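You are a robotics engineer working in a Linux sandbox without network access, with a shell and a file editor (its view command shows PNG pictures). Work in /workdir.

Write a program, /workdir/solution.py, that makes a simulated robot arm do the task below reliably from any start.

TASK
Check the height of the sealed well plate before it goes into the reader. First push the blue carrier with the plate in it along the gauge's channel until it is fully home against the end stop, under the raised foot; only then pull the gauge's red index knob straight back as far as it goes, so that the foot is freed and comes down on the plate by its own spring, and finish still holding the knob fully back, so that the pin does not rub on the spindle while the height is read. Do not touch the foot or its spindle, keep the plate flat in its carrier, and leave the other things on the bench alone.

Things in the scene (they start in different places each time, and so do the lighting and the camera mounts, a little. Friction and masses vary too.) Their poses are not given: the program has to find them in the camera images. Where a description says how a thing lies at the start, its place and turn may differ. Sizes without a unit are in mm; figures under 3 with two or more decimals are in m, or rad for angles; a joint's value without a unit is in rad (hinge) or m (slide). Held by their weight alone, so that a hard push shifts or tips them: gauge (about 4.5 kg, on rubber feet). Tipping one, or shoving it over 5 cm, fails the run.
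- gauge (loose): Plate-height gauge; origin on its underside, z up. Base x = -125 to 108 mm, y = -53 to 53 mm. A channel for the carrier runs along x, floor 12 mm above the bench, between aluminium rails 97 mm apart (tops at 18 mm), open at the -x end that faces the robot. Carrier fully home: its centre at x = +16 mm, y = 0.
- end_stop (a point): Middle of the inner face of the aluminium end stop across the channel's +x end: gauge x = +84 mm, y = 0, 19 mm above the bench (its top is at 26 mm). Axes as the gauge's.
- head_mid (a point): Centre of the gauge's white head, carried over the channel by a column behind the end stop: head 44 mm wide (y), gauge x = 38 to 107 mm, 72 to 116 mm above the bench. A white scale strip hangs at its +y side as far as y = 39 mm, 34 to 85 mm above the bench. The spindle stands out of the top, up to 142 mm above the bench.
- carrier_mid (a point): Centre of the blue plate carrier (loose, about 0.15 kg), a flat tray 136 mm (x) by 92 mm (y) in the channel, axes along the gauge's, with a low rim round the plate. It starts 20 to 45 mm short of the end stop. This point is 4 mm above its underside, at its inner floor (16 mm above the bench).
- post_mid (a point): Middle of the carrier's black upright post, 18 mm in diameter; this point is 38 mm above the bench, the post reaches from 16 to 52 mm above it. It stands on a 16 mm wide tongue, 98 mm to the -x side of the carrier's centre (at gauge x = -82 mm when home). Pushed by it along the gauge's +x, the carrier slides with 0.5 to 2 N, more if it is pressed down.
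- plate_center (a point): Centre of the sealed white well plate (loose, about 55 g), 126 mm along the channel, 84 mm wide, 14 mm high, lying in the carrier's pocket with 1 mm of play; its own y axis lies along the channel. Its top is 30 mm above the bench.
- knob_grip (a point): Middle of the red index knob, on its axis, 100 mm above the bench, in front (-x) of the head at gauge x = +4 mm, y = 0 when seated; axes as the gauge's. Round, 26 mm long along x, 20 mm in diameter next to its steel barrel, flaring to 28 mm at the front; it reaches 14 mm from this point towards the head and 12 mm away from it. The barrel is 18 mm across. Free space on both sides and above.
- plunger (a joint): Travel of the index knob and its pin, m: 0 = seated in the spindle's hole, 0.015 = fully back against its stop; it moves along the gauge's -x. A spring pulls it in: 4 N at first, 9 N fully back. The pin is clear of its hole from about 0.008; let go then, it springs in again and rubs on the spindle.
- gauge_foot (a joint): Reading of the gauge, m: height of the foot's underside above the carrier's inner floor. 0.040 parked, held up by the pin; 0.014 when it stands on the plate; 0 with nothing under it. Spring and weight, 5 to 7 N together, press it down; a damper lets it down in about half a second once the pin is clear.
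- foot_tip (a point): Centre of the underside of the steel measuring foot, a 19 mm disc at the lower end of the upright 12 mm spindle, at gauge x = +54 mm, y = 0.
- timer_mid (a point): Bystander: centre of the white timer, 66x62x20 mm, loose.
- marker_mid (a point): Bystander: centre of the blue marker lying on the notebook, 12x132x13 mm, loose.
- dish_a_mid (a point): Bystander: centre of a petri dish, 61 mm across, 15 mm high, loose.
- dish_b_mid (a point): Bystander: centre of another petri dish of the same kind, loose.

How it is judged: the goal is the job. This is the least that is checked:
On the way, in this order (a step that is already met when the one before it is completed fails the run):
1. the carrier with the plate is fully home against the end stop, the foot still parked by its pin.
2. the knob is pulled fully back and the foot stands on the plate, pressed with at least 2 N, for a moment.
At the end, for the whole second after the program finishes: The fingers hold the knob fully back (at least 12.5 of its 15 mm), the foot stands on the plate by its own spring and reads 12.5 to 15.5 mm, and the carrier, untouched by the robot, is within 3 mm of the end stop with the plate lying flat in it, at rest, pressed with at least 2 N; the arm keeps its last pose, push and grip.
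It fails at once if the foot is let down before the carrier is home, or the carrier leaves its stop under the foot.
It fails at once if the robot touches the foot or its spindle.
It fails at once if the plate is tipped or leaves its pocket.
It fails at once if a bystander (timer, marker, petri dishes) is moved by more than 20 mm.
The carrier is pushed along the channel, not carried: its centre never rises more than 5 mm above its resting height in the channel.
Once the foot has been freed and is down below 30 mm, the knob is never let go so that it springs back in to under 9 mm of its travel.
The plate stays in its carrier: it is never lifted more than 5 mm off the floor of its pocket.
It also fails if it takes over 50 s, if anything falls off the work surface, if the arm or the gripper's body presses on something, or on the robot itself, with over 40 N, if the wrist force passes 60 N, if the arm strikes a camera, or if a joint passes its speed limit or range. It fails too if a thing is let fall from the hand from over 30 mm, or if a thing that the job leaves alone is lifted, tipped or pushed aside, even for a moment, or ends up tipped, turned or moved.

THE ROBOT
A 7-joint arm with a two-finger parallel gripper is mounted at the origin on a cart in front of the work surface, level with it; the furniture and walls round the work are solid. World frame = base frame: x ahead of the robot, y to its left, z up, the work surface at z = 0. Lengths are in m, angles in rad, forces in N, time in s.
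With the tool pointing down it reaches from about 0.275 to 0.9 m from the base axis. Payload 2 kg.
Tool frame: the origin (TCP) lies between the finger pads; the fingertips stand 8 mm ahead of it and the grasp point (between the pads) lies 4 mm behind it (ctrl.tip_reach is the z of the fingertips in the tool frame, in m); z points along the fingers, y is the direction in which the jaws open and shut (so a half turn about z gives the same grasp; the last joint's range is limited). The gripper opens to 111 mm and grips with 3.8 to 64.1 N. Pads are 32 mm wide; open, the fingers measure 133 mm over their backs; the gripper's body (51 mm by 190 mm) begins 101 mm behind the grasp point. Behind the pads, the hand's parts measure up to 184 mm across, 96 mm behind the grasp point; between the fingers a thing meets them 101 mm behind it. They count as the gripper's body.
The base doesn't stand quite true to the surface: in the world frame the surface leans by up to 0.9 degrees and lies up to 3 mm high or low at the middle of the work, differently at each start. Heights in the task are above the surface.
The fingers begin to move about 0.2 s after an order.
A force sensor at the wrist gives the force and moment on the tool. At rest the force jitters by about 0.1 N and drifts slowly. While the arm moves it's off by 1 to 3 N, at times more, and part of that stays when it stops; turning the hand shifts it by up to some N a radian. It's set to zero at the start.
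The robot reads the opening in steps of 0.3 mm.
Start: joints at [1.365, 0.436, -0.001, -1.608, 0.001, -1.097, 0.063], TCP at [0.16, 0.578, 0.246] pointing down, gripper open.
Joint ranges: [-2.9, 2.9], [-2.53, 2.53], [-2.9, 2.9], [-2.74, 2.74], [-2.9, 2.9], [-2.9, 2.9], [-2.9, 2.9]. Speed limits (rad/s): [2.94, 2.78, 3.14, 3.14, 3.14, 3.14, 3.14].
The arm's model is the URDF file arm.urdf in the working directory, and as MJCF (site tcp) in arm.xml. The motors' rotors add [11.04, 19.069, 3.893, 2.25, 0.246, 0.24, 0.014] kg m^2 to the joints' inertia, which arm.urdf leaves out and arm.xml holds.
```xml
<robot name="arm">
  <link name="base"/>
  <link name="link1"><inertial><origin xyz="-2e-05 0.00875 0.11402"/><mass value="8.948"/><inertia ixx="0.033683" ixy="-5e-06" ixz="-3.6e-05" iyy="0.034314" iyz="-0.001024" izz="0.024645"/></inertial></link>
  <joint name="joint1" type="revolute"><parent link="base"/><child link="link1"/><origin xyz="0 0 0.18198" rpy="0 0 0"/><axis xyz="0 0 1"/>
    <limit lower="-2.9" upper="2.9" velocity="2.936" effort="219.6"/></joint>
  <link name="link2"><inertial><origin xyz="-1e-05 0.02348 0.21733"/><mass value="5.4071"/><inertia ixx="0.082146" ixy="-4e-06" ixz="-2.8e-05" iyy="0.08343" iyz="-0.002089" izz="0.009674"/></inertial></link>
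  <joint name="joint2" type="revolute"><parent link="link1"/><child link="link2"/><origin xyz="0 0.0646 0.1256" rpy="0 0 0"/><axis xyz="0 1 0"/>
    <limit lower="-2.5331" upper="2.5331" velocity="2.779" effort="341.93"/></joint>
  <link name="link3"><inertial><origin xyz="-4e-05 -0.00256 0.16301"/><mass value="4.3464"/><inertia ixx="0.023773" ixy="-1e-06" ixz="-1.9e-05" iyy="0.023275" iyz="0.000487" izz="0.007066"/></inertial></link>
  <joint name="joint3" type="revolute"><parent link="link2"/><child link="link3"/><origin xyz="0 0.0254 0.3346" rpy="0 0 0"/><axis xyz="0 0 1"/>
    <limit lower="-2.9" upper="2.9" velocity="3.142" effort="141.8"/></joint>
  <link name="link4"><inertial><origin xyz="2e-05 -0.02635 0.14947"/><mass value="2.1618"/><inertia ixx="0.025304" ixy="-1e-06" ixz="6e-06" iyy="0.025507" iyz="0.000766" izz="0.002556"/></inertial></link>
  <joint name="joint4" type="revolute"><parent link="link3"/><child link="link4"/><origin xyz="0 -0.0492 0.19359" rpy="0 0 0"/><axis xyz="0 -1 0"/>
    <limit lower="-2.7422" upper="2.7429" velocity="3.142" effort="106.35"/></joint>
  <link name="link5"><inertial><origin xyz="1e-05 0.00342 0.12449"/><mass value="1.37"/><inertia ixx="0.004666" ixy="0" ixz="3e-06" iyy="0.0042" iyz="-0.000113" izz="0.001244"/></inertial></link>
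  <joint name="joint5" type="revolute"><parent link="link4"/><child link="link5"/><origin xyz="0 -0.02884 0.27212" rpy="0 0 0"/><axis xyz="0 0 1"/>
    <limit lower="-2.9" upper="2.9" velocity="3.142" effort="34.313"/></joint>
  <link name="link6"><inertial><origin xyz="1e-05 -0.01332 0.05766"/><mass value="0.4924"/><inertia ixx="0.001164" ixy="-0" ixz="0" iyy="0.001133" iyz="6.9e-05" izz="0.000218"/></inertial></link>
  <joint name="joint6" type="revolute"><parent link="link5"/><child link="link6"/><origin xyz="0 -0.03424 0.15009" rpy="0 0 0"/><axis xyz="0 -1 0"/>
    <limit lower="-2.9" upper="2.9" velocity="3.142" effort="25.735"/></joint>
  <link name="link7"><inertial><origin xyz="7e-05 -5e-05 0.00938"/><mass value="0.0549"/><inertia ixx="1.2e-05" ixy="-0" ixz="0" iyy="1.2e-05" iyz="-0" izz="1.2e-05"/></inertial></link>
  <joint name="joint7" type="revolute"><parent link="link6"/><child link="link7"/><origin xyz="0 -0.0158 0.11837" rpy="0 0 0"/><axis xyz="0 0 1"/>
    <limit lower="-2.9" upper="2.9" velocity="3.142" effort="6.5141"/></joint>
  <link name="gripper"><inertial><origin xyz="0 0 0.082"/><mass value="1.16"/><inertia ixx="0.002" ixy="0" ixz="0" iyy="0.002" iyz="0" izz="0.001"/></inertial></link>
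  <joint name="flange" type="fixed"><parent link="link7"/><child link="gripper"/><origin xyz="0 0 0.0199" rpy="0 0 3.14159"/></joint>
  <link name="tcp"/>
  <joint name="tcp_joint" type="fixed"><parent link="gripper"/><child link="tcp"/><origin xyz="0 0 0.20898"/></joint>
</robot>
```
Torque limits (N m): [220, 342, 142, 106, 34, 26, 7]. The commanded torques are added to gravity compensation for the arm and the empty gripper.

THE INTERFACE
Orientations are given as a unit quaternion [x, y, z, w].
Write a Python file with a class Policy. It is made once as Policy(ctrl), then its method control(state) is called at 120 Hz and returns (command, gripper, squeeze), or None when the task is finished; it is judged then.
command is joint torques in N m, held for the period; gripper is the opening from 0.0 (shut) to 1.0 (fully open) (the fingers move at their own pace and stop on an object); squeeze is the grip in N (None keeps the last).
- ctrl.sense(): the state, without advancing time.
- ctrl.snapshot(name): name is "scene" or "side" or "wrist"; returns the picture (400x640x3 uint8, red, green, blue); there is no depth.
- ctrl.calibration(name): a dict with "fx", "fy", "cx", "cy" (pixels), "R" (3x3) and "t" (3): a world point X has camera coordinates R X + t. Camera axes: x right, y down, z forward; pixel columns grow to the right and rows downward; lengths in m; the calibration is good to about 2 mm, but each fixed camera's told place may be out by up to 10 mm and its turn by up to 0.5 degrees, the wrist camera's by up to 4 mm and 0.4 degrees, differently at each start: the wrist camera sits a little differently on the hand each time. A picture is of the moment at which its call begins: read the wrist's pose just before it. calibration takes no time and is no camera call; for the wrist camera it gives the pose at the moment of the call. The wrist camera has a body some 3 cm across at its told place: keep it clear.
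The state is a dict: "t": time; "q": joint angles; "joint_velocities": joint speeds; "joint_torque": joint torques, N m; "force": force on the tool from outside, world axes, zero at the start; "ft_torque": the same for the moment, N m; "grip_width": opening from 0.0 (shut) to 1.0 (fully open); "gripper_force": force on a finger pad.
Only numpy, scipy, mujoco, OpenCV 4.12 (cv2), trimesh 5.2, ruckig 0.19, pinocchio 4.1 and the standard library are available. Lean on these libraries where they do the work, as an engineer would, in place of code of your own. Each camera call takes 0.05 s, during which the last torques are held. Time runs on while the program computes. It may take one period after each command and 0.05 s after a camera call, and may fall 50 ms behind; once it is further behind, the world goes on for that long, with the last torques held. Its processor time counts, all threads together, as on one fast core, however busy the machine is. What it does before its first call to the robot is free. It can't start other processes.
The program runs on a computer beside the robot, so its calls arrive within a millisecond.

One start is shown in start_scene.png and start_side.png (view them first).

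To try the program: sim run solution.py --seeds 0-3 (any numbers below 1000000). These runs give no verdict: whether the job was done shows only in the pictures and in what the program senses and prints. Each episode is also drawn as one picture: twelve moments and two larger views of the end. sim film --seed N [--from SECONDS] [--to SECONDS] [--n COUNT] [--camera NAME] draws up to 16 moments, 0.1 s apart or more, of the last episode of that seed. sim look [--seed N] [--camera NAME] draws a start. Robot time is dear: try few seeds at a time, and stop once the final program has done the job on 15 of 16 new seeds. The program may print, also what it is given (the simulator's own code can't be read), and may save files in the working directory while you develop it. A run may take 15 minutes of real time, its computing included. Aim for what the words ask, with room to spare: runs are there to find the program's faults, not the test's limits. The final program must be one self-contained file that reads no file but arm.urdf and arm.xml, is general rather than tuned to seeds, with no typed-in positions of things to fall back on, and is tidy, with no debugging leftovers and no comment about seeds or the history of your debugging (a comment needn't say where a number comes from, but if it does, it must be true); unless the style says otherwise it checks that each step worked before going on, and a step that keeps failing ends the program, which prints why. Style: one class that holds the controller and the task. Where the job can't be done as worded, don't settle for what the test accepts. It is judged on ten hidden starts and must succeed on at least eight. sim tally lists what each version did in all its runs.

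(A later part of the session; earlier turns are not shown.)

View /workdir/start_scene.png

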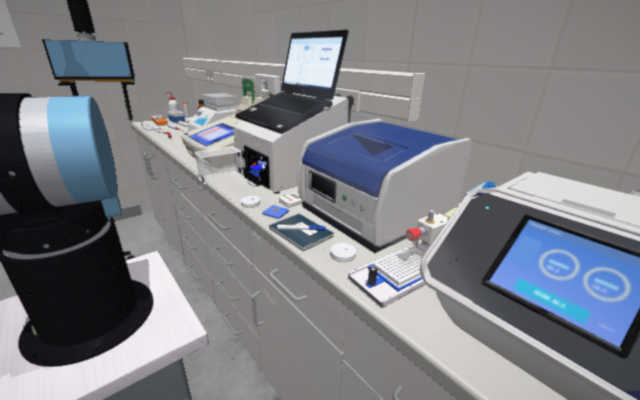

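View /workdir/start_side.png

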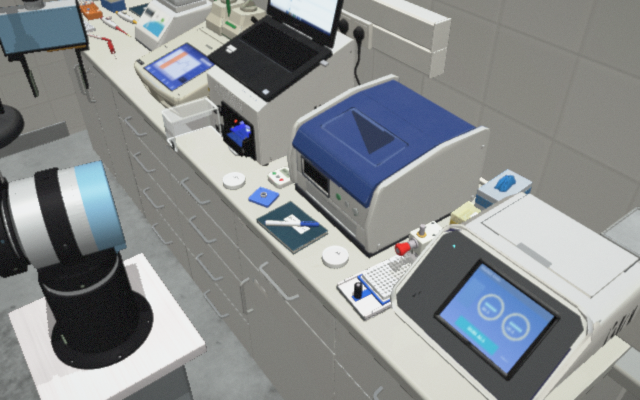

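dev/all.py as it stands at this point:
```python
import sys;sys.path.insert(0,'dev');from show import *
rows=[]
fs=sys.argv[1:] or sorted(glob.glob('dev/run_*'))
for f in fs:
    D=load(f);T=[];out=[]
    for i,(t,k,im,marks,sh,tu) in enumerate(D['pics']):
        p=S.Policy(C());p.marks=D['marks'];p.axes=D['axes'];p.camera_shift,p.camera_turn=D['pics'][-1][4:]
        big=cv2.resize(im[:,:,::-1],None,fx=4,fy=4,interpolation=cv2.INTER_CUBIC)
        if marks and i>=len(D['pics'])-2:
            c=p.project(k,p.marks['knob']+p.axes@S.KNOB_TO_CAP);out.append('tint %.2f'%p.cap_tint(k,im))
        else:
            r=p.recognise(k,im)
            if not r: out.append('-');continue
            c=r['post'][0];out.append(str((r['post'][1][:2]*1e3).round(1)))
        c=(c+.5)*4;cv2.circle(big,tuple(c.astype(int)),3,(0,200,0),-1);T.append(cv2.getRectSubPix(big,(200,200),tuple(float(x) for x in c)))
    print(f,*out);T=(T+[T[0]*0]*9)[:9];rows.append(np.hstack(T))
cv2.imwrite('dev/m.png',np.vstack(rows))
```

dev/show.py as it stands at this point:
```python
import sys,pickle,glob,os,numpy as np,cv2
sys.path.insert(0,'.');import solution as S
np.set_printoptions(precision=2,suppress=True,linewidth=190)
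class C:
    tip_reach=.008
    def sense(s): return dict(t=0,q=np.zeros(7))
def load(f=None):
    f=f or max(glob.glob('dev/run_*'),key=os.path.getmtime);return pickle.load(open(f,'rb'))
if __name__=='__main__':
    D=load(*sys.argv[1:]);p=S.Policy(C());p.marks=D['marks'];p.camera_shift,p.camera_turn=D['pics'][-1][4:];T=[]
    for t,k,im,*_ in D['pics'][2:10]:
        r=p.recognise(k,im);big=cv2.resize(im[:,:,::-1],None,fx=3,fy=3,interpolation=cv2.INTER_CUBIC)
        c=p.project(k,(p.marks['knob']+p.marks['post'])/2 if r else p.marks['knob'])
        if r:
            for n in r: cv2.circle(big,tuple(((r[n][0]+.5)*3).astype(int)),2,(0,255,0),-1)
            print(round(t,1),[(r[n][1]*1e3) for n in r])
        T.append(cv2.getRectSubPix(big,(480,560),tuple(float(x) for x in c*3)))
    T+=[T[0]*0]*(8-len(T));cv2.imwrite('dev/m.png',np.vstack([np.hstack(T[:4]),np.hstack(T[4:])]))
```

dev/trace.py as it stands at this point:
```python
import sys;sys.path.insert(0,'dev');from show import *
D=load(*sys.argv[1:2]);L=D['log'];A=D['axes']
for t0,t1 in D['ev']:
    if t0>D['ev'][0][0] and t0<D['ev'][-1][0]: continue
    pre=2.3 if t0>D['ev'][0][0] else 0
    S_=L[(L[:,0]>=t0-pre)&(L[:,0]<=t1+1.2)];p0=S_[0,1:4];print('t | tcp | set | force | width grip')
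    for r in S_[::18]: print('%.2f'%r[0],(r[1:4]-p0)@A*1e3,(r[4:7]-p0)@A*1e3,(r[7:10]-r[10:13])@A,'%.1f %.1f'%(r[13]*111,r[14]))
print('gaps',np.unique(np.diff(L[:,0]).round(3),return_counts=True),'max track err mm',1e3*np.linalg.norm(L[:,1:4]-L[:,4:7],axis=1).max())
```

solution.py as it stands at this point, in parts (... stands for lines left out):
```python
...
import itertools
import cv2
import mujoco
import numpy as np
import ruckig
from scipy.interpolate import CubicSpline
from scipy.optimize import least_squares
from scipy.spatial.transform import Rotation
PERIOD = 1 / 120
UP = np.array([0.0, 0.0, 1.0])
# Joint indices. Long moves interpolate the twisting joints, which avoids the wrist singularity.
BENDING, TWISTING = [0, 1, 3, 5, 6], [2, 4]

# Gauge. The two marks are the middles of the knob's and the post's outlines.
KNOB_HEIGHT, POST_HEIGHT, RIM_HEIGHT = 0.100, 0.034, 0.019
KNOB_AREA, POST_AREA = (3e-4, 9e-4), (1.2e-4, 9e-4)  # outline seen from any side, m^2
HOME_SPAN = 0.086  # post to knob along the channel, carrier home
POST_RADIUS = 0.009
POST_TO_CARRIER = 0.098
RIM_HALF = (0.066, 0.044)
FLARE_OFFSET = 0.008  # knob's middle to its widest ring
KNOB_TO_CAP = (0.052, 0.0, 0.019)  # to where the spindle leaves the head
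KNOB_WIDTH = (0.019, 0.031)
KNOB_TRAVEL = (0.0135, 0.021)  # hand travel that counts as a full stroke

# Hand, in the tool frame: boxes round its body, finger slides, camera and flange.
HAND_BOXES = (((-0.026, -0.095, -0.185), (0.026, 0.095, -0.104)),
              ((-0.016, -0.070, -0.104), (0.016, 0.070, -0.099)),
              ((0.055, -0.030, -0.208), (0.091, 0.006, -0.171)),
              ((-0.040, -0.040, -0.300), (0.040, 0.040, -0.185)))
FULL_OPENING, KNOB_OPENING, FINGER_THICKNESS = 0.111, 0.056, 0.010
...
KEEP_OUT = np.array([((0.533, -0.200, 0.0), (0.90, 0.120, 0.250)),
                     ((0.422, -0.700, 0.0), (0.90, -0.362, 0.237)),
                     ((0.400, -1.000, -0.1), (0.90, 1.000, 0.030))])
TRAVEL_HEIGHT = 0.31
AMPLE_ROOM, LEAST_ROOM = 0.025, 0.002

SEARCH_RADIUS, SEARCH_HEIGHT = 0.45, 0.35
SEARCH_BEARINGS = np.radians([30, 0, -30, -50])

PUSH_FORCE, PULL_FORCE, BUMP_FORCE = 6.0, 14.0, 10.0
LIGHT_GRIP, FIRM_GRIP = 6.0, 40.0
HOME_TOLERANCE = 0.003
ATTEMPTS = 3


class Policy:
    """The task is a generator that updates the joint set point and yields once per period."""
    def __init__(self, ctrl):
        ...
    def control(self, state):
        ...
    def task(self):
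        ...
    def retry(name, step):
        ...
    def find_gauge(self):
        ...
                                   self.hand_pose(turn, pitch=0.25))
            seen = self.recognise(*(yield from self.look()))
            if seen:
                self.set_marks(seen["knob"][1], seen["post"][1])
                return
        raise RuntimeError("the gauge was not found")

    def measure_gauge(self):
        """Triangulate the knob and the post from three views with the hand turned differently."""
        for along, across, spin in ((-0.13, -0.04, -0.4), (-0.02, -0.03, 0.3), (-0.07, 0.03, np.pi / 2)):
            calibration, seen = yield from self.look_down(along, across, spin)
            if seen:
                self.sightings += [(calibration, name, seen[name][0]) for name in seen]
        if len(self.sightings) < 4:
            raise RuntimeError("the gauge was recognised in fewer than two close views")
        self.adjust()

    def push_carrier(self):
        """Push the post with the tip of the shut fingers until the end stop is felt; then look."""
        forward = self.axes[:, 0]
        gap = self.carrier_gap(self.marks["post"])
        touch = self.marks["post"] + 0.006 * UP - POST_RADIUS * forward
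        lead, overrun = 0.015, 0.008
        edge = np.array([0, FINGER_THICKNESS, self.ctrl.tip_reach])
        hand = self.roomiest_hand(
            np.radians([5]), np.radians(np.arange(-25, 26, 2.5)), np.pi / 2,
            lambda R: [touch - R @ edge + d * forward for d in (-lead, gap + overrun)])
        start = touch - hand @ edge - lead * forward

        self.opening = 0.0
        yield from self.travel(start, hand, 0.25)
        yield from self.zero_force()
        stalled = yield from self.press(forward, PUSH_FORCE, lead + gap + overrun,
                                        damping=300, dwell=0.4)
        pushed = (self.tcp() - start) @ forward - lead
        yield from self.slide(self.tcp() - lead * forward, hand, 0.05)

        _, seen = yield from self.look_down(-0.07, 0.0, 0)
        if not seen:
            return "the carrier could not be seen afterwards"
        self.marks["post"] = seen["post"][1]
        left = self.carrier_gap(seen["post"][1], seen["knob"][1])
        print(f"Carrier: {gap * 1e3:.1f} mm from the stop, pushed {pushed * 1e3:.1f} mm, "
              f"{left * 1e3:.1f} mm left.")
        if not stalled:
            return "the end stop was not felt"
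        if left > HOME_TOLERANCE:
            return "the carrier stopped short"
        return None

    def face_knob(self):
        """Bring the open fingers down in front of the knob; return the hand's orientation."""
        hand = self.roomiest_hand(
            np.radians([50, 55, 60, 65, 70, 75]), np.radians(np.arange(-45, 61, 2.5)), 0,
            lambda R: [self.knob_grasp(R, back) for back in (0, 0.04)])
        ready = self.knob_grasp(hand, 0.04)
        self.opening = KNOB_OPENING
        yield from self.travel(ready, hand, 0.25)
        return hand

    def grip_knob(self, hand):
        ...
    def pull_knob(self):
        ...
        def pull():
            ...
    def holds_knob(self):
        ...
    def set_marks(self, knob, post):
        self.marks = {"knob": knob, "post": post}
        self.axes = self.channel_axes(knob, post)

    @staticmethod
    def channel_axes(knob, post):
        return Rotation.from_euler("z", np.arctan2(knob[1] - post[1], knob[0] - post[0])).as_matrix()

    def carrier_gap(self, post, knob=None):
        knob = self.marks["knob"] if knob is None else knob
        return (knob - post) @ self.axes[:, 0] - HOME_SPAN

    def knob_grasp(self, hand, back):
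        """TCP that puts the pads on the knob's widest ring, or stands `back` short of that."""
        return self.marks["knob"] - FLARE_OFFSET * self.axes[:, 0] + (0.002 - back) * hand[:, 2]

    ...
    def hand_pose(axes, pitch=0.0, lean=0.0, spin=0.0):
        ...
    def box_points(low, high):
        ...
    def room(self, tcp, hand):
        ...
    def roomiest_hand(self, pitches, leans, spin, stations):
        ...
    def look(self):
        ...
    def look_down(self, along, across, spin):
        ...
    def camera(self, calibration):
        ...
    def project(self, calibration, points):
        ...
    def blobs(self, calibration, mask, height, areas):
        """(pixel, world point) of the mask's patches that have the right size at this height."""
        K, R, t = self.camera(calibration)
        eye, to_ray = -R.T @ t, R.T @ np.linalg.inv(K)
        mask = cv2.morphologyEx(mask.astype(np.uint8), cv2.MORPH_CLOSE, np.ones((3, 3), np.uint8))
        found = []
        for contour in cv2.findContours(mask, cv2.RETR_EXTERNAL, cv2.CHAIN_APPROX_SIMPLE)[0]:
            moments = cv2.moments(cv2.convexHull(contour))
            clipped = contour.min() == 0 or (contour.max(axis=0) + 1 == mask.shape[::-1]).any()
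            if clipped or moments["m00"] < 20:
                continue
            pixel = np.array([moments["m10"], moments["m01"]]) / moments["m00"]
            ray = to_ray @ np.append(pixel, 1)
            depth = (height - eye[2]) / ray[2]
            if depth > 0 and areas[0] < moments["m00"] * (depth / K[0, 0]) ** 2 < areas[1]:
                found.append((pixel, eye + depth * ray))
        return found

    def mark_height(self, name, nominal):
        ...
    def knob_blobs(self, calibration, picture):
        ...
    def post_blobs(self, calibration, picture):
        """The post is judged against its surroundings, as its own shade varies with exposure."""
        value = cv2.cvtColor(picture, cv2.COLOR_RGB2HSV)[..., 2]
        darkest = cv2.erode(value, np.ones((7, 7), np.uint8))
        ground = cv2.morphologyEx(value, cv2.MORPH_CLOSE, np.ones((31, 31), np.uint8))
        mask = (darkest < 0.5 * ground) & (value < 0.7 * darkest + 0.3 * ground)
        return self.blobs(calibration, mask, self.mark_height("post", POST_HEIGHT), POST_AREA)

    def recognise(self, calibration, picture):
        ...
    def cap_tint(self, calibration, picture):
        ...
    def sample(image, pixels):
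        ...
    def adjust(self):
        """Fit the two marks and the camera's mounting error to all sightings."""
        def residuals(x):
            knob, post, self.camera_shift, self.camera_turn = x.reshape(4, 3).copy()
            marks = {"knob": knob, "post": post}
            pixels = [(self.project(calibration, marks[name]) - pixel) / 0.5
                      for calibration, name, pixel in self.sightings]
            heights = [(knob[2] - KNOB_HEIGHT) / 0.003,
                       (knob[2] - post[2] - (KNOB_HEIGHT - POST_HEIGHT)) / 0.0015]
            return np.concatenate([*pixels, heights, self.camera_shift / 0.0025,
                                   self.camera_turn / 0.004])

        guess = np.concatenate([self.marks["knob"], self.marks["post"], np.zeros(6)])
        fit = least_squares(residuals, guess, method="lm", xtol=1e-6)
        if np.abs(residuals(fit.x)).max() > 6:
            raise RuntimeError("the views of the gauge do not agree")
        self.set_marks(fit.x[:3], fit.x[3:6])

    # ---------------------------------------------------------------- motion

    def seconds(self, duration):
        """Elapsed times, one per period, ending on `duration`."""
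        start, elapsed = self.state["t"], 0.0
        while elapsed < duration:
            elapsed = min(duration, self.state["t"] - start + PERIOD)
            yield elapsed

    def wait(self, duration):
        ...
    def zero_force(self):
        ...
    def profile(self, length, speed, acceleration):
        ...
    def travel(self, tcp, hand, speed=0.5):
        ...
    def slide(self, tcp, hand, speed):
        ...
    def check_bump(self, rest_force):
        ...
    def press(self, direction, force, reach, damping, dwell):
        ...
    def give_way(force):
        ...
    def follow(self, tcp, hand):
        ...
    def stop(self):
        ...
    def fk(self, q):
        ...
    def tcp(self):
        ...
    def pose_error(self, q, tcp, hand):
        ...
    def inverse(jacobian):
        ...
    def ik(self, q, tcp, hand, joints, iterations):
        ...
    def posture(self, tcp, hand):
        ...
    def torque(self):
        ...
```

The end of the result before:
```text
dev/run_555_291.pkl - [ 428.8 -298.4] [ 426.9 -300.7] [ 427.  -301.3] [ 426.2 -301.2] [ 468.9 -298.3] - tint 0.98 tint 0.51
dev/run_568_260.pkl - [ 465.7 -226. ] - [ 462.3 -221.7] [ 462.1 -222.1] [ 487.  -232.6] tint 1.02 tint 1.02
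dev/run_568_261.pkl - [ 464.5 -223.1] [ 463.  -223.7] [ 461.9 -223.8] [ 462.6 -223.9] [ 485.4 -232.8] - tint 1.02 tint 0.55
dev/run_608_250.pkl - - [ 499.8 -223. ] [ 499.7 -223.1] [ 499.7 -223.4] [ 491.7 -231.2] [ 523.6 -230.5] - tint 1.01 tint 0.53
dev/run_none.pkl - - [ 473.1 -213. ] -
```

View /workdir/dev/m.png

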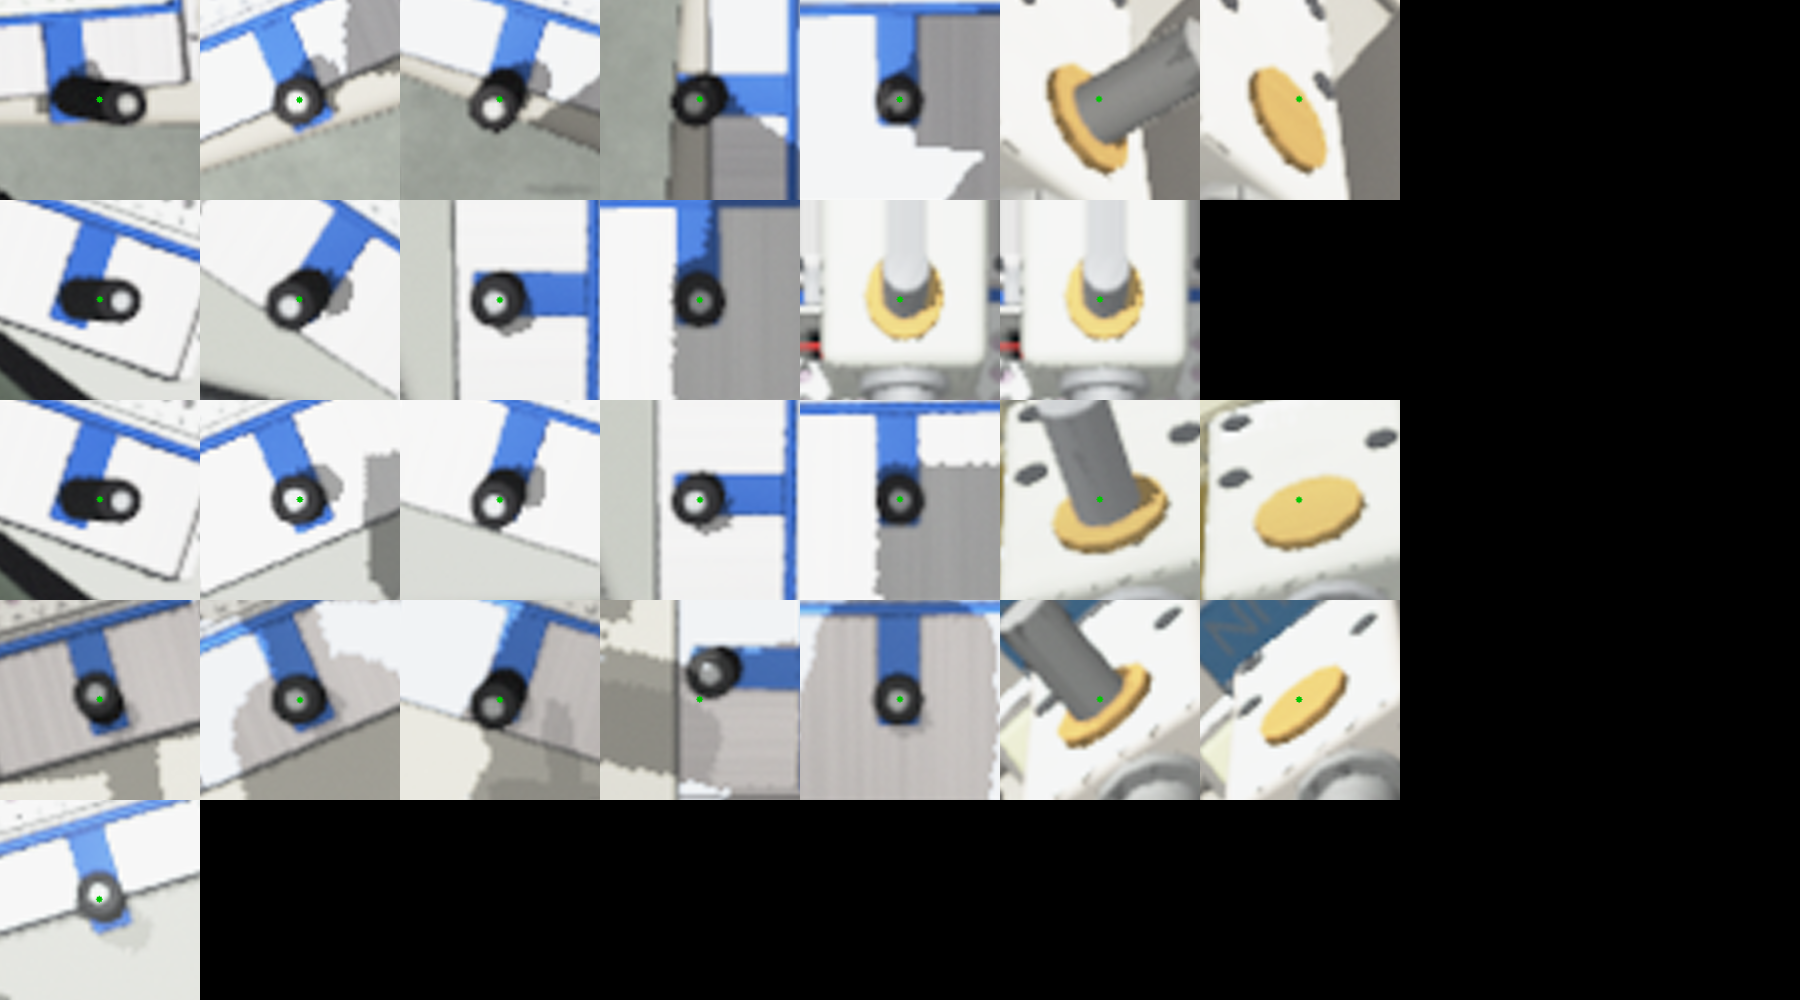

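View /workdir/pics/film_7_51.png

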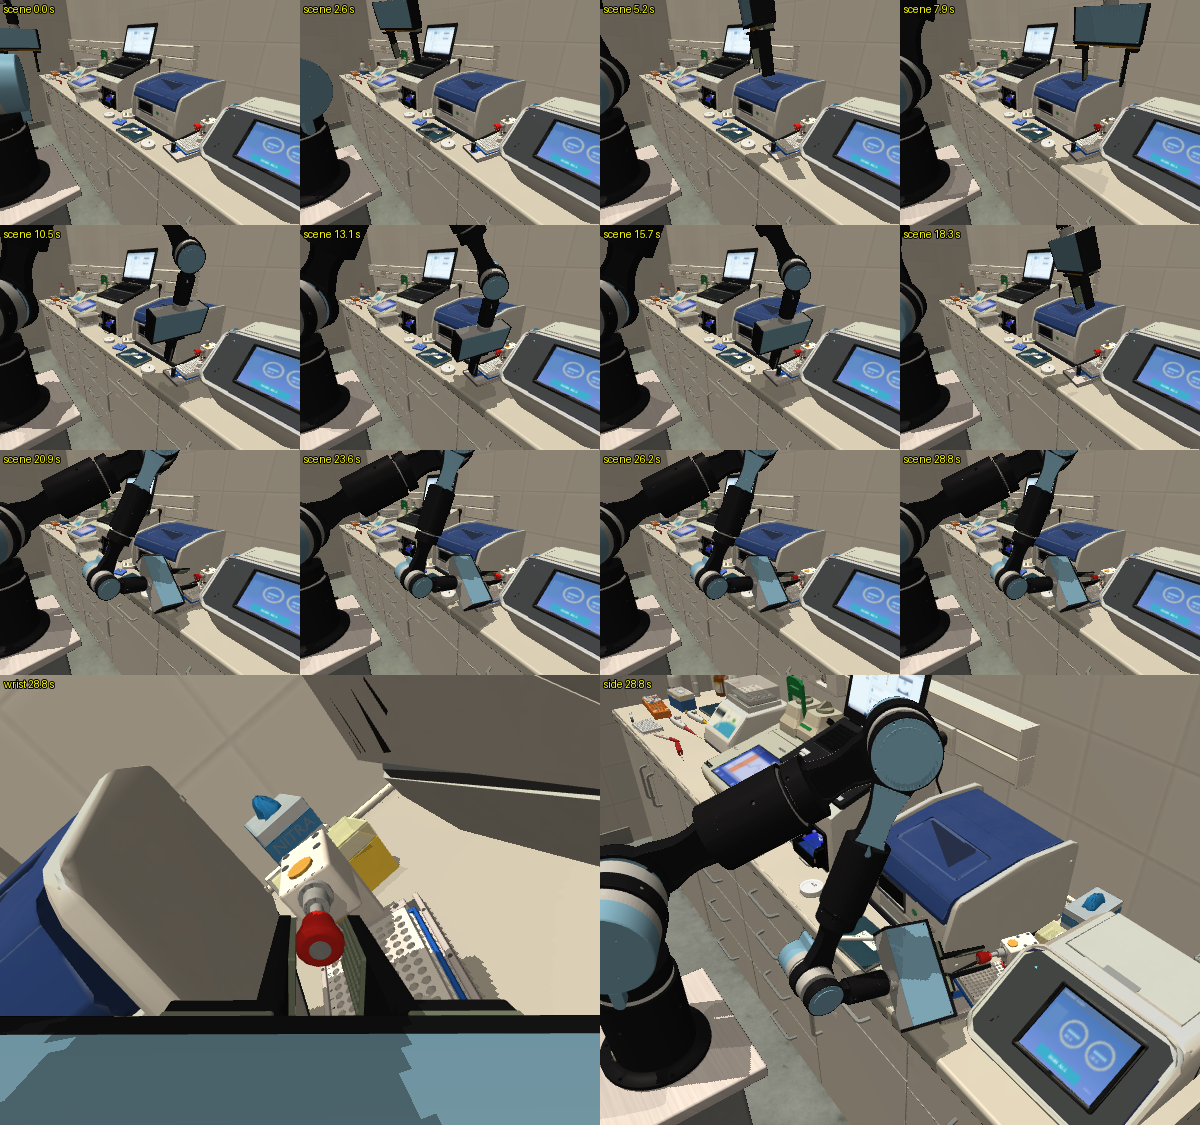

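```bash
cd /workdir; python - <<'E'
s=open('solution.py').read()
s=s.replace('''        darkest = cv2.erode(value, np.ones((7, 7), np.uint8))
''','''        disc = cv2.getStructuringElement(cv2.MORPH_ELLIPSE, (9, 9))
        value = cv2.morphologyEx(value, cv2.MORPH_OPEN, disc)  # removes its bright cap
        value = cv2.morphologyEx(value, cv2.MORPH_CLOSE, disc)  # removes thin dark lines
        darkest = cv2.erode(value, np.ones((15, 15), np.uint8))
''').replace("(darkest < 0.5 * ground) & (value < 0.7 * darkest + 0.3 * ground)","(darkest < 0.6 * ground) & (value < 0.72 * darkest + 0.28 * ground)")
s=s.replace('''        mask = cv2.morphologyEx(mask.astype(np.uint8), cv2.MORPH_CLOSE, np.ones((3, 3), np.uint8))
''','''        mask = mask.astype(np.uint8)
''')
s=s.replace("KNOB_TO_CAP = (0.052, 0.0, 0.019)","KNOB_TO_CAP = (0.051, 0.0, 0.0185)")
s=s.replace("(3e-4, 9e-4), (1.2e-4, 9e-4)","(3e-4, 9e-4), (1.0e-4, 9e-4)")
a=s.index('    def measure_gauge');b=s.index('    def push_carrier')
s=s[:a]+'''    def measure_gauge(self):
        """Triangulate the knob and the post from views with the hand turned differently."""
        for view in MEASURING_VIEWS:
            calibration, seen = yield from self.look_down(*view)
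            if seen:
                self.sightings += [(calibration, name, seen[name][0]) for name in seen]
        self.adjust()

'''+s[b:]
s=s.replace('''
PUSH_FORCE,''','''# Camera places along and across the channel from the knob, and the hand's turn.
MEASURING_VIEWS = ((-0.15, -0.04, -0.4), (-0.08, 0.03, 0.2), (0.0, -0.02, 1.5), (-0.10, 0.04, 1.5))
CHECKING_VIEWS = ((-0.07, 0.0, 0.0), (-0.11, -0.03, 0.0))

PUSH_FORCE,''')
a=s.index('        _, seen = yield from self.look_down(-0.07');b=s.index('    def face_knob')
s=s[:a]+'''        fault = "the carrier could not be seen afterwards"
        for view in CHECKING_VIEWS:
            _, seen = yield from self.look_down(*view)
            if not seen:
                continue
            self.marks["post"] = seen["post"][1]
            left = self.carrier_gap(seen["knob"][1], seen["post"][1])
            if not stalled:
                return "the end stop was not felt"
            if abs(left) < HOME_TOLERANCE:
                print(f"Carrier: pushed {pushed * 1e3:.1f} mm of the {gap * 1e3:.1f} mm expected, "
                      f"to the stop; seen {left * 1e3:.1f} mm from home.")
                return None
            fault = f"it stopped {left * 1e3:.1f} mm from home"
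        return fault

'''+s[b:]
s=s.replace('''    def carrier_gap(self, post, knob=None):
        knob = self.marks["knob"] if knob is None else knob
''','''    def carrier_gap(self, knob, post):
''').replace('self.carrier_gap(self.marks["post"])','self.carrier_gap(self.marks["knob"], self.marks["post"])')
a=s.index('        guess = np.concatenate');b=s.index('    # ---------------------------------------------------------------- motion')
s=s[:a]+'''        guess = np.concatenate([self.marks["knob"], self.marks["post"], np.zeros(6)])
        while all(sum(s[1] == name for s in self.sightings) >= 2 for name in self.marks):
            fit = least_squares(residuals, guess, method="lm", xtol=1e-6)
            misses = np.abs(residuals(fit.x)[:2 * len(self.sightings)])
            if misses.max() < 3:
                self.set_marks(fit.x[:3], fit.x[3:6])
                return
            del self.sightings[misses.argmax() // 2]
        raise RuntimeError("too few views of the gauge agree")

'''+s[b:]
s=s.replace('"""Fit the two marks and the camera\'s mounting error to all sightings."""','"""Fit the two marks and the camera\'s mounting error to the sightings, less outliers."""')
open('solution.py','w').write(s)
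E
python dev/all.py
cat > dev/stress.py <<'E'
import sys,time;sys.path.insert(0,'dev');from show import *
rng=np.random.default_rng(0);E=[];miss=0;n=0;tm=[]
for f in sorted(glob.glob('dev/run_*')):
    D=load(f);p=S.Policy(C())
    for i,(t,k,im,*_) in enumerate(D['pics']):
        t0=time.time();r=p.recognise(k,im);tm.append(time.time()-t0)
        if not r: continue
        for _ in range(12):
            g=np.exp(rng.uniform(-.35,.35));a=rng.uniform(.7,1.25)*rng.uniform(.93,1.07,3)
            j=np.clip(255*a*(im/255.)**g+rng.normal(0,3,im.shape),0,255).astype('uint8');q=p.recognise(k,j);n+=1
            if not q: miss+=1;print('miss',f,i,round(g,2),a,len(p.knob_blobs(k,j)));continue
            E.append([np.linalg.norm(q[m][0]-r[m][0]) for m in r])
print(n,miss,np.percentile(E,[50,90,99,100],axis=0),max(tm),np.median(tm))
E
python dev/stress.py
```

```text
dev/run_555_291.pkl - [ 428.6 -298.4] [ 427.  -301.1] [ 427.4 -301.3] [ 425.9 -301.5] [ 468.9 -298.3] - tint 0.98 tint 0.51
dev/run_568_260.pkl - [ 465.5 -226.1] - [ 462.5 -221.9] [ 462.1 -222.2] [ 486.7 -232.9] tint 1.04 tint 1.04
dev/run_568_261.pkl - [ 464.2 -223.2] [ 463.  -223.6] [ 462.  -224.1] [ 462.6 -223.9] [ 485.4 -232.9] - tint 1.03 tint 0.55
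dev/run_608_250.pkl - - [ 499.6 -223. ] [ 499.6 -223.3] [ 499.8 -223.6] [ 497.3 -223.2] [ 523.7 -230.3] - tint 1.00 tint 0.53
dev/run_none.pkl - - [ 472.9 -213.6] [ 472.2 -211.7]
miss dev/run_none.pkl 2 0.73 [1.14 1.13 1.24] 1
276 1 [[0.09 0.02]
 [0.22 0.29]
 [0.84 0.75]
 [1.3  1.29]] 0.014786481857299805 0.006515622138977051
```

```bash
cd /workdir; rm dev/run_none.pkl dev/run_568_260.pkl; cat solution.py dev/wrap.txt > trial.py; for s in 1 13 14 52; do sim run trial.py --seeds $s > dev/o$s.txt & done; wait; cat dev/o{1,13,14,52}.txt
```

```text
seed 1: ran (29.97 s, 0.05 s of it while the program computed)
  peaks (forces smoothed over 0.04 s; joint_speed as a share of its limit): {'wrist_N': 14.77, 'joint_speed': 0.56}
  printed:
    t 9.4 knob [ 574.7 -308.9  102.2] post [ 449.6 -318.3   35.7] yaw 4.3 cam [-2.2  2.  -1.4] [-0.18 -0.1  -0.13] n 8 res 0.45
    hand pitch 5 lean 12 room 37
    Carrier: pushed 38.2 mm of the 39.5 mm expected, to the stop; seen 2.5 mm from home.
    hand pitch 50 lean 53 room 24
    t 21.8 knob [ 574.5 -308.9  100.2] post [ 449.5 -318.3   33.7] yaw 4.3 cam [-1.9  3.4 -3.7] [-0.02 -0.12 -0.15] n 9 res 0.36
    tint 0.93
    tint 0.56
    Knob: pulled 15.3 mm, held with 14.3 N; the foot is down.
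seed 1 drawn, picture: /workdir/pics/film_11_1.png
1 run
seed 13: ran (31.42 s, 0.06 s of it while the program computed)
  peaks (forces smoothed over 0.04 s; joint_speed as a share of its limit): {'wrist_N': 14.04, 'joint_speed': 0.56}
  printed:
    t 10.2 knob [ 601.6 -241.3  101.5] post [ 474.6 -211.    35.9] yaw -13.4 cam [ 2.3  0.4 -1. ] [0.   0.13 0.02] n 8 res 0.13
    hand pitch 5 lean -18 room 27
    Carrier: pushed 44.0 mm of the 44.5 mm expected, to the stop; seen 1.6 mm from home.
    hand pitch 75 lean -35 room 17
    t 23.4 knob [ 601.8 -240.9   97.7] post [ 474.6 -211.1   32.3] yaw -13.2 cam [ 1.8  2.3 -4.2] [0.18 0.18 0.14] n 9 res 0.30
    tint 1.01
    tint 0.58
    Knob: pulled 15.2 mm, held with 14.2 N; the foot is down.
seed 13 drawn, picture: /workdir/pics/film_12_13.png
1 run
seed 14: ran (29.17 s)
  peaks (forces smoothed over 0.04 s; joint_speed as a share of its limit): {'wrist_N': 14.87, 'joint_speed': 0.56}
  printed:
    t 9.4 knob [ 557.1 -305.6  102.2] post [ 441.2 -309.    34.5] yaw 1.7 cam [-1.   1.4 -1.4] [-0.15  0.25 -0.21] n 8 res 1.01
    hand pitch 5 lean 10 room 44
    Carrier: pushed 30.0 mm of the 30.0 mm expected, to the stop; seen 0.5 mm from home.
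    hand pitch 50 lean 50 room 27
    t 21.1 knob [ 556.5 -305.6  102.2] post [ 441.1 -308.9   34.1] yaw 1.7 cam [ 0.1  3.  -3. ] [ 0.04  0.16 -0.28] n 9 res 1.17
    tint 0.97
    tint 0.56
    Knob: pulled 15.2 mm, held with 14.4 N; the foot is down.
seed 14 drawn, picture: /workdir/pics/film_10_14.png
1 run
seed 52: ran (29.33 s, 0.12 s of it while the program computed)
  peaks (forces smoothed over 0.04 s; joint_speed as a share of its limit): {'wrist_N': 14.47, 'joint_speed': 0.56}
  printed:
    t 9.3 knob [ 575.6 -274.3   98.4] post [ 464.7 -234.4   32.7] yaw -19.8 cam [-0.2  2.4  1.3] [-0.18 -0.03 -0.08] n 8 res 0.17
    hand pitch 5 lean -10 room 37
    Carrier: pushed 32.0 mm of the 31.9 mm expected, to the stop; seen 1.4 mm from home.
    hand pitch 75 lean -13 room 24
    t 21.4 knob [ 576.  -274.    97.4] post [ 464.8 -234.4   31.8] yaw -19.6 cam [-1.8  3.3  0.6] [-0.11  0.15  0.11] n 9 res 0.36
    tint 1.02
    tint 0.50
    Knob: pulled 15.2 mm, held with 12.1 N; the foot is down.
seed 52 drawn, picture: /workdir/pics/film_13_52.png
1 run
```

```bash
cd /workdir; cat > dev/home.py <<'E'
import sys;sys.path.insert(0,'dev');from show import *
from scipy.ndimage import map_coordinates as mc
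T=[]
for f in sys.argv[1:] or sorted(glob.glob('dev/run_*')):
    D=load(f);p=S.Policy(C());p.marks=D['marks'];A=p.axes=D['axes'];p.camera_shift,p.camera_turn=D['pics'][-1][4:]
    t,k,im,*_=D['pics'][-4];r=p.recognise(k,im);o=r['post'][1]-[0,0,.034]
    def prof(xs,y,z,ch):
        P=o+np.c_[xs,np.full(len(xs),y),np.full(len(xs),z)]@A.T;uv=p.project(k,P);return mc(ch,uv.T[::-1],order=1)
    f32=im.astype(float);res=[]
    for y in(-.03,.03):
        xs=np.linspace(-.052,-.036,161);g=np.mean([prof(xs,y+d,.012,f32.mean(2)) for d in np.linspace(-.008,.008,17)],0);edge=xs[np.gradient(g).argmax()]
        xs=np.linspace(.022,.034,121);g=np.mean([prof(xs,y+d,.018,f32[...,2]/f32[...,0]) for d in np.linspace(-.008,.008,17)],0);rear=xs[np.argmax(g>(g.max()+g[0])/2)]
        res+=[edge*1e3,rear*1e3,73-(rear-edge)*1e3]
    print(f,'base edge, carrier rear, gap (R|L):',np.array(res),'knob-based %.1f'%(1e3*p.carrier_gap(r['knob'][1],r['post'][1])))
    X,Y=np.meshgrid(np.linspace(.16,-.06,880),np.linspace(.06,-.06,480),indexing='ij')
    uv=p.project(k,o+np.dstack([X,Y,0*X+.016])@A.T).astype('float32');T.append(cv2.resize(cv2.remap(im[:,:,::-1].copy(),uv,None,cv2.INTER_CUBIC),None,fx=.55,fy=.55))
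cv2.imwrite('dev/m.png',np.hstack(T[:8]))
E
python dev/home.py; python dev/trace.py dev/run_576_274.pkl | tail -16; python - <<'E'
import sys;sys.path.insert(0,'dev');from show import *
for f in sorted(glob.glob('dev/run_*')):
    D=load(f);L=D['log'];d=np.diff(L[:,0]);print(f,[(round(t,1),round(x,2)) for t,x in zip(L[:-1,0][d>.065].tolist(),d[d>.065].tolist())], ((L[-14:,7:10]-L[-14:,10:13])@D['axes'][:,0]).round(1))
E
```

View /workdir/dev/m.png

```text
dev/run_555_291.pkl base edge, carrier rear, gap (R|L): [-39.2  30.5   3.3 -40.4  30.5   2.1] knob-based 0.8
dev/run_556_306.pkl base edge, carrier rear, gap (R|L): [-40.2  30.4   2.4 -40.8  30.    2.2] knob-based 0.3
dev/run_568_261.pkl base edge, carrier rear, gap (R|L): [-39.2  31.3   2.5 -40.3  30.3   2.4] knob-based 1.3
dev/run_574_309.pkl base edge, carrier rear, gap (R|L): [-40.   30.6   2.4 -40.7  30.6   1.7] knob-based 2.6
dev/run_576_274.pkl base edge, carrier rear, gap (R|L): [-39.8  31.2   2.  -39.4  30.4   3.2] knob-based 1.5
dev/run_602_241.pkl base edge, carrier rear, gap (R|L): [-39.2  31.    2.8 -40.2  30.2   2.6] knob-based 1.8
dev/run_608_250.pkl base edge, carrier rear, gap (R|L): [-39.8  30.8   2.4 -39.5  31.1   2.4] knob-based 0.1
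25.86 [-5.15 -0.15 -0.06] [-5.35 -0.26 -0.65] [ 8.13 -0.1   0.77] 26.4 40.0
26.01 [-7.28 -0.15 -0.11] [-7.21 -0.25 -0.54] [2.7  0.53 3.15] 26.4 40.0
26.16 [-9.07 -0.15 -0.06] [-9.14 -0.21 -0.3 ] [ 7.21 -0.05  1.56] 26.4 40.0
26.31 [-10.65  -0.13  -0.05] [-10.76  -0.21  -0.18] [ 7.7  -0.04  1.62] 26.4 40.0
26.46 [-12.22  -0.13  -0.04] [-12.28  -0.21  -0.04] [8.16 0.32 1.47] 26.4 40.0
26.61 [-13.64  -0.13   0.  ] [-13.68  -0.2    0.04] [8.62 0.53 1.1 ] 26.4 40.0
26.76 [-14.98  -0.12   0.02] [-15.02  -0.19   0.07] [9.13 0.46 0.88] 26.4 40.0
26.91 [-15.31  -0.12   0.06] [-15.42  -0.19   0.07] [13.59 -0.03 -0.46] 26.4 40.0
27.06 [-15.3   -0.11   0.06] [-15.49  -0.19   0.07] [13.65 -0.03 -0.35] 26.4 40.0
27.21 [-15.31  -0.11   0.06] [-15.47  -0.19   0.07] [14.34  0.04 -0.64] 26.4 40.0
27.36 [-15.32  -0.14   0.07] [-15.34  -0.19   0.07] [14.59  0.27 -0.57] 26.4 40.0
27.51 [-15.31  -0.12   0.09] [-15.21  -0.19   0.07] [14.22  0.04 -1.19] 26.4 40.0
27.66 [-15.3   -0.12   0.1 ] [-15.19  -0.17  -0.04] [14.18  0.15 -1.51] 26.4 40.0
27.81 [-15.31  -0.12   0.1 ] [-15.17  -0.16  -0.15] [13.97  0.24 -1.34] 26.4 40.0
27.96 [-15.28  -0.13   0.05] [-15.17  -0.16  -0.16] [12.13  0.43  0.05] 26.4 40.0
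gaps (array([0.01, 0.06, 0.11, 0.13]), array([3280,    7,    1,    1])) max track err mm 3.085338418517422
dev/run_555_291.pkl [] [14.8 14.7 14.7 14.6 14.7 14.8 14.6 14.7 14.7 14.7 14.7 14.7 14.9 15. ]
dev/run_556_306.pkl [] [14.5 14.5 14.4 14.6 14.4 14.5 14.5 14.5 14.4 14.5 14.4 14.5 14.4 14.4]
dev/run_568_261.pkl [] [15.4 15.3 15.4 15.4 15.5 15.4 15.4 15.5 15.5 15.6 15.6 15.6 15.7 15.6]
dev/run_574_309.pkl [(18.9, 0.11)] [14.5 14.3 14.2 14.1 14.1 14.2 14.2 14.2 14.3 14.2 14.3 14.4 14.3 14.3]
dev/run_576_274.pkl [(2.0, 0.11), (18.2, 0.13)] [13.2 13.1 13.  12.9 12.8 12.7 12.6 12.5 12.4 12.2 12.1 12.2 12.  12. ]
dev/run_602_241.pkl [(20.0, 0.12)] [14.1 14.1 14.2 14.1 14.1 14.1 14.2 14.1 14.2 14.1 14.2 14.1 14.2 14.2]
dev/run_608_250.pkl [(17.7, 0.11)] [14.  13.9 13.9 14.  13.9 13.9 14.  14.  14.  13.9 13.9 14.  14.1 14.1]
```

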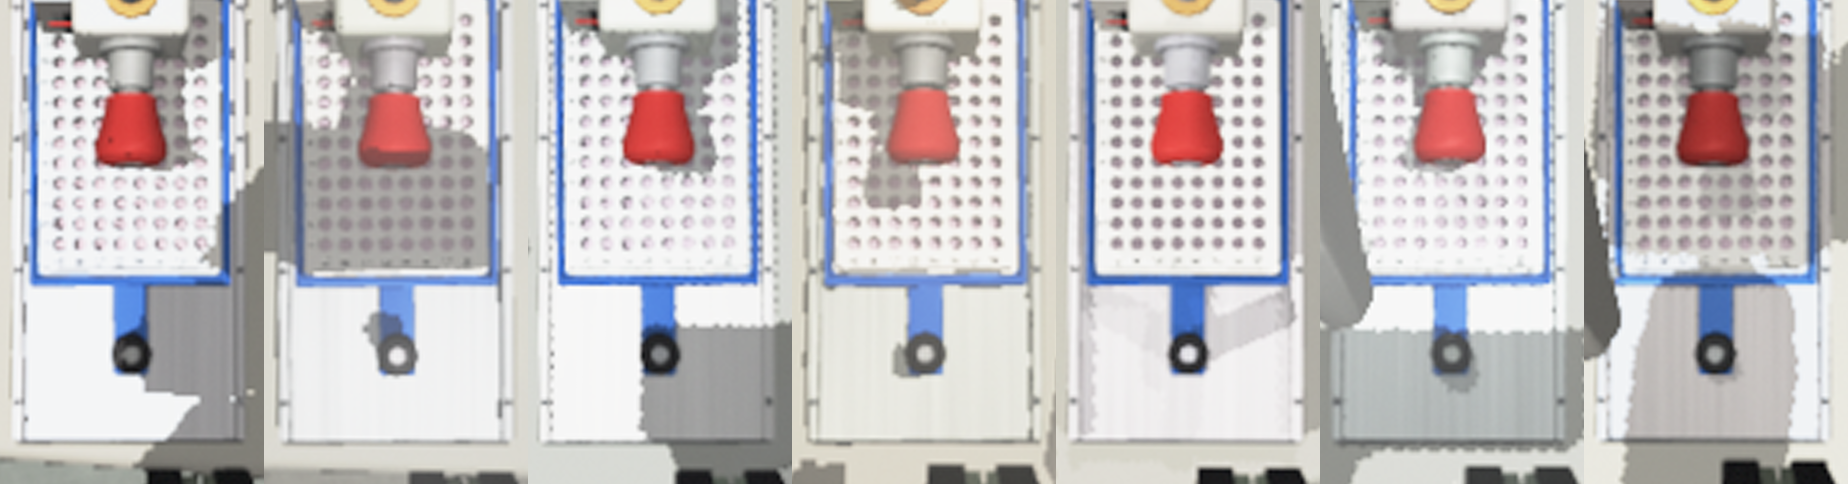

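```bash
cd /workdir; cat > dev/knob.py <<'E'
import sys;sys.path.insert(0,'dev');from show import *
rows=[]
for f in sys.argv[1:] or sorted(glob.glob('dev/run_*')):
    D=load(f);T=[];p=S.Policy(C());p.marks=D['marks'];p.axes=D['axes'];p.camera_shift,p.camera_turn=D['pics'][-1][4:]
    L=D['log'];t0=D['ev'][-1][0];W=L[(L[:,0]>t0-2.3)&(L[:,0]<t0)];print(f,'centring',((W[-1,1:4]-W[0,1:4])@p.axes*1e3),'peak F %.1f'%np.linalg.norm(W[:,7:10]-W[:,10:13],axis=1).max())
    for t,k,im,*_ in D['pics'][-8:]:
        r,g,b=cv2.split(im.astype('float32'));m=((r>1.6*np.maximum(g,b))&(r>60)).astype('uint8')
        big=cv2.resize(im[:,:,::-1],None,fx=3,fy=3,interpolation=cv2.INTER_CUBIC);M=cv2.resize(m,None,fx=3,fy=3,interpolation=cv2.INTER_NEAREST)
        cv2.drawContours(big,cv2.findContours(M,cv2.RETR_LIST,cv2.CHAIN_APPROX_NONE)[0],-1,(0,255,0),1)
        c=(p.project(k,p.marks['knob'])+.5)*3;T.append(cv2.getRectSubPix(big,(230,230),tuple(float(x) for x in c)))
    rows.append(np.hstack(T))
cv2.imwrite('dev/m.png',np.vstack(rows))
E
python dev/knob.py
```

View /workdir/dev/m.png

```text
dev/run_555_291.pkl centring [-0.04  0.12 -0.02] peak F 1.1
dev/run_556_306.pkl centring [-0.06  0.23 -0.14] peak F 2.6
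dev/run_568_261.pkl centring [-0.13  0.02 -0.04] peak F 1.2
dev/run_574_309.pkl centring [-0.06  0.03  0.05] peak F 1.2
dev/run_576_274.pkl centring [-0.12 -0.14 -0.04] peak F 1.3
dev/run_602_241.pkl centring [-0.09  0.34  0.28] peak F 4.3
dev/run_608_250.pkl centring [-0.1   0.54  0.52] peak F 5.4
```

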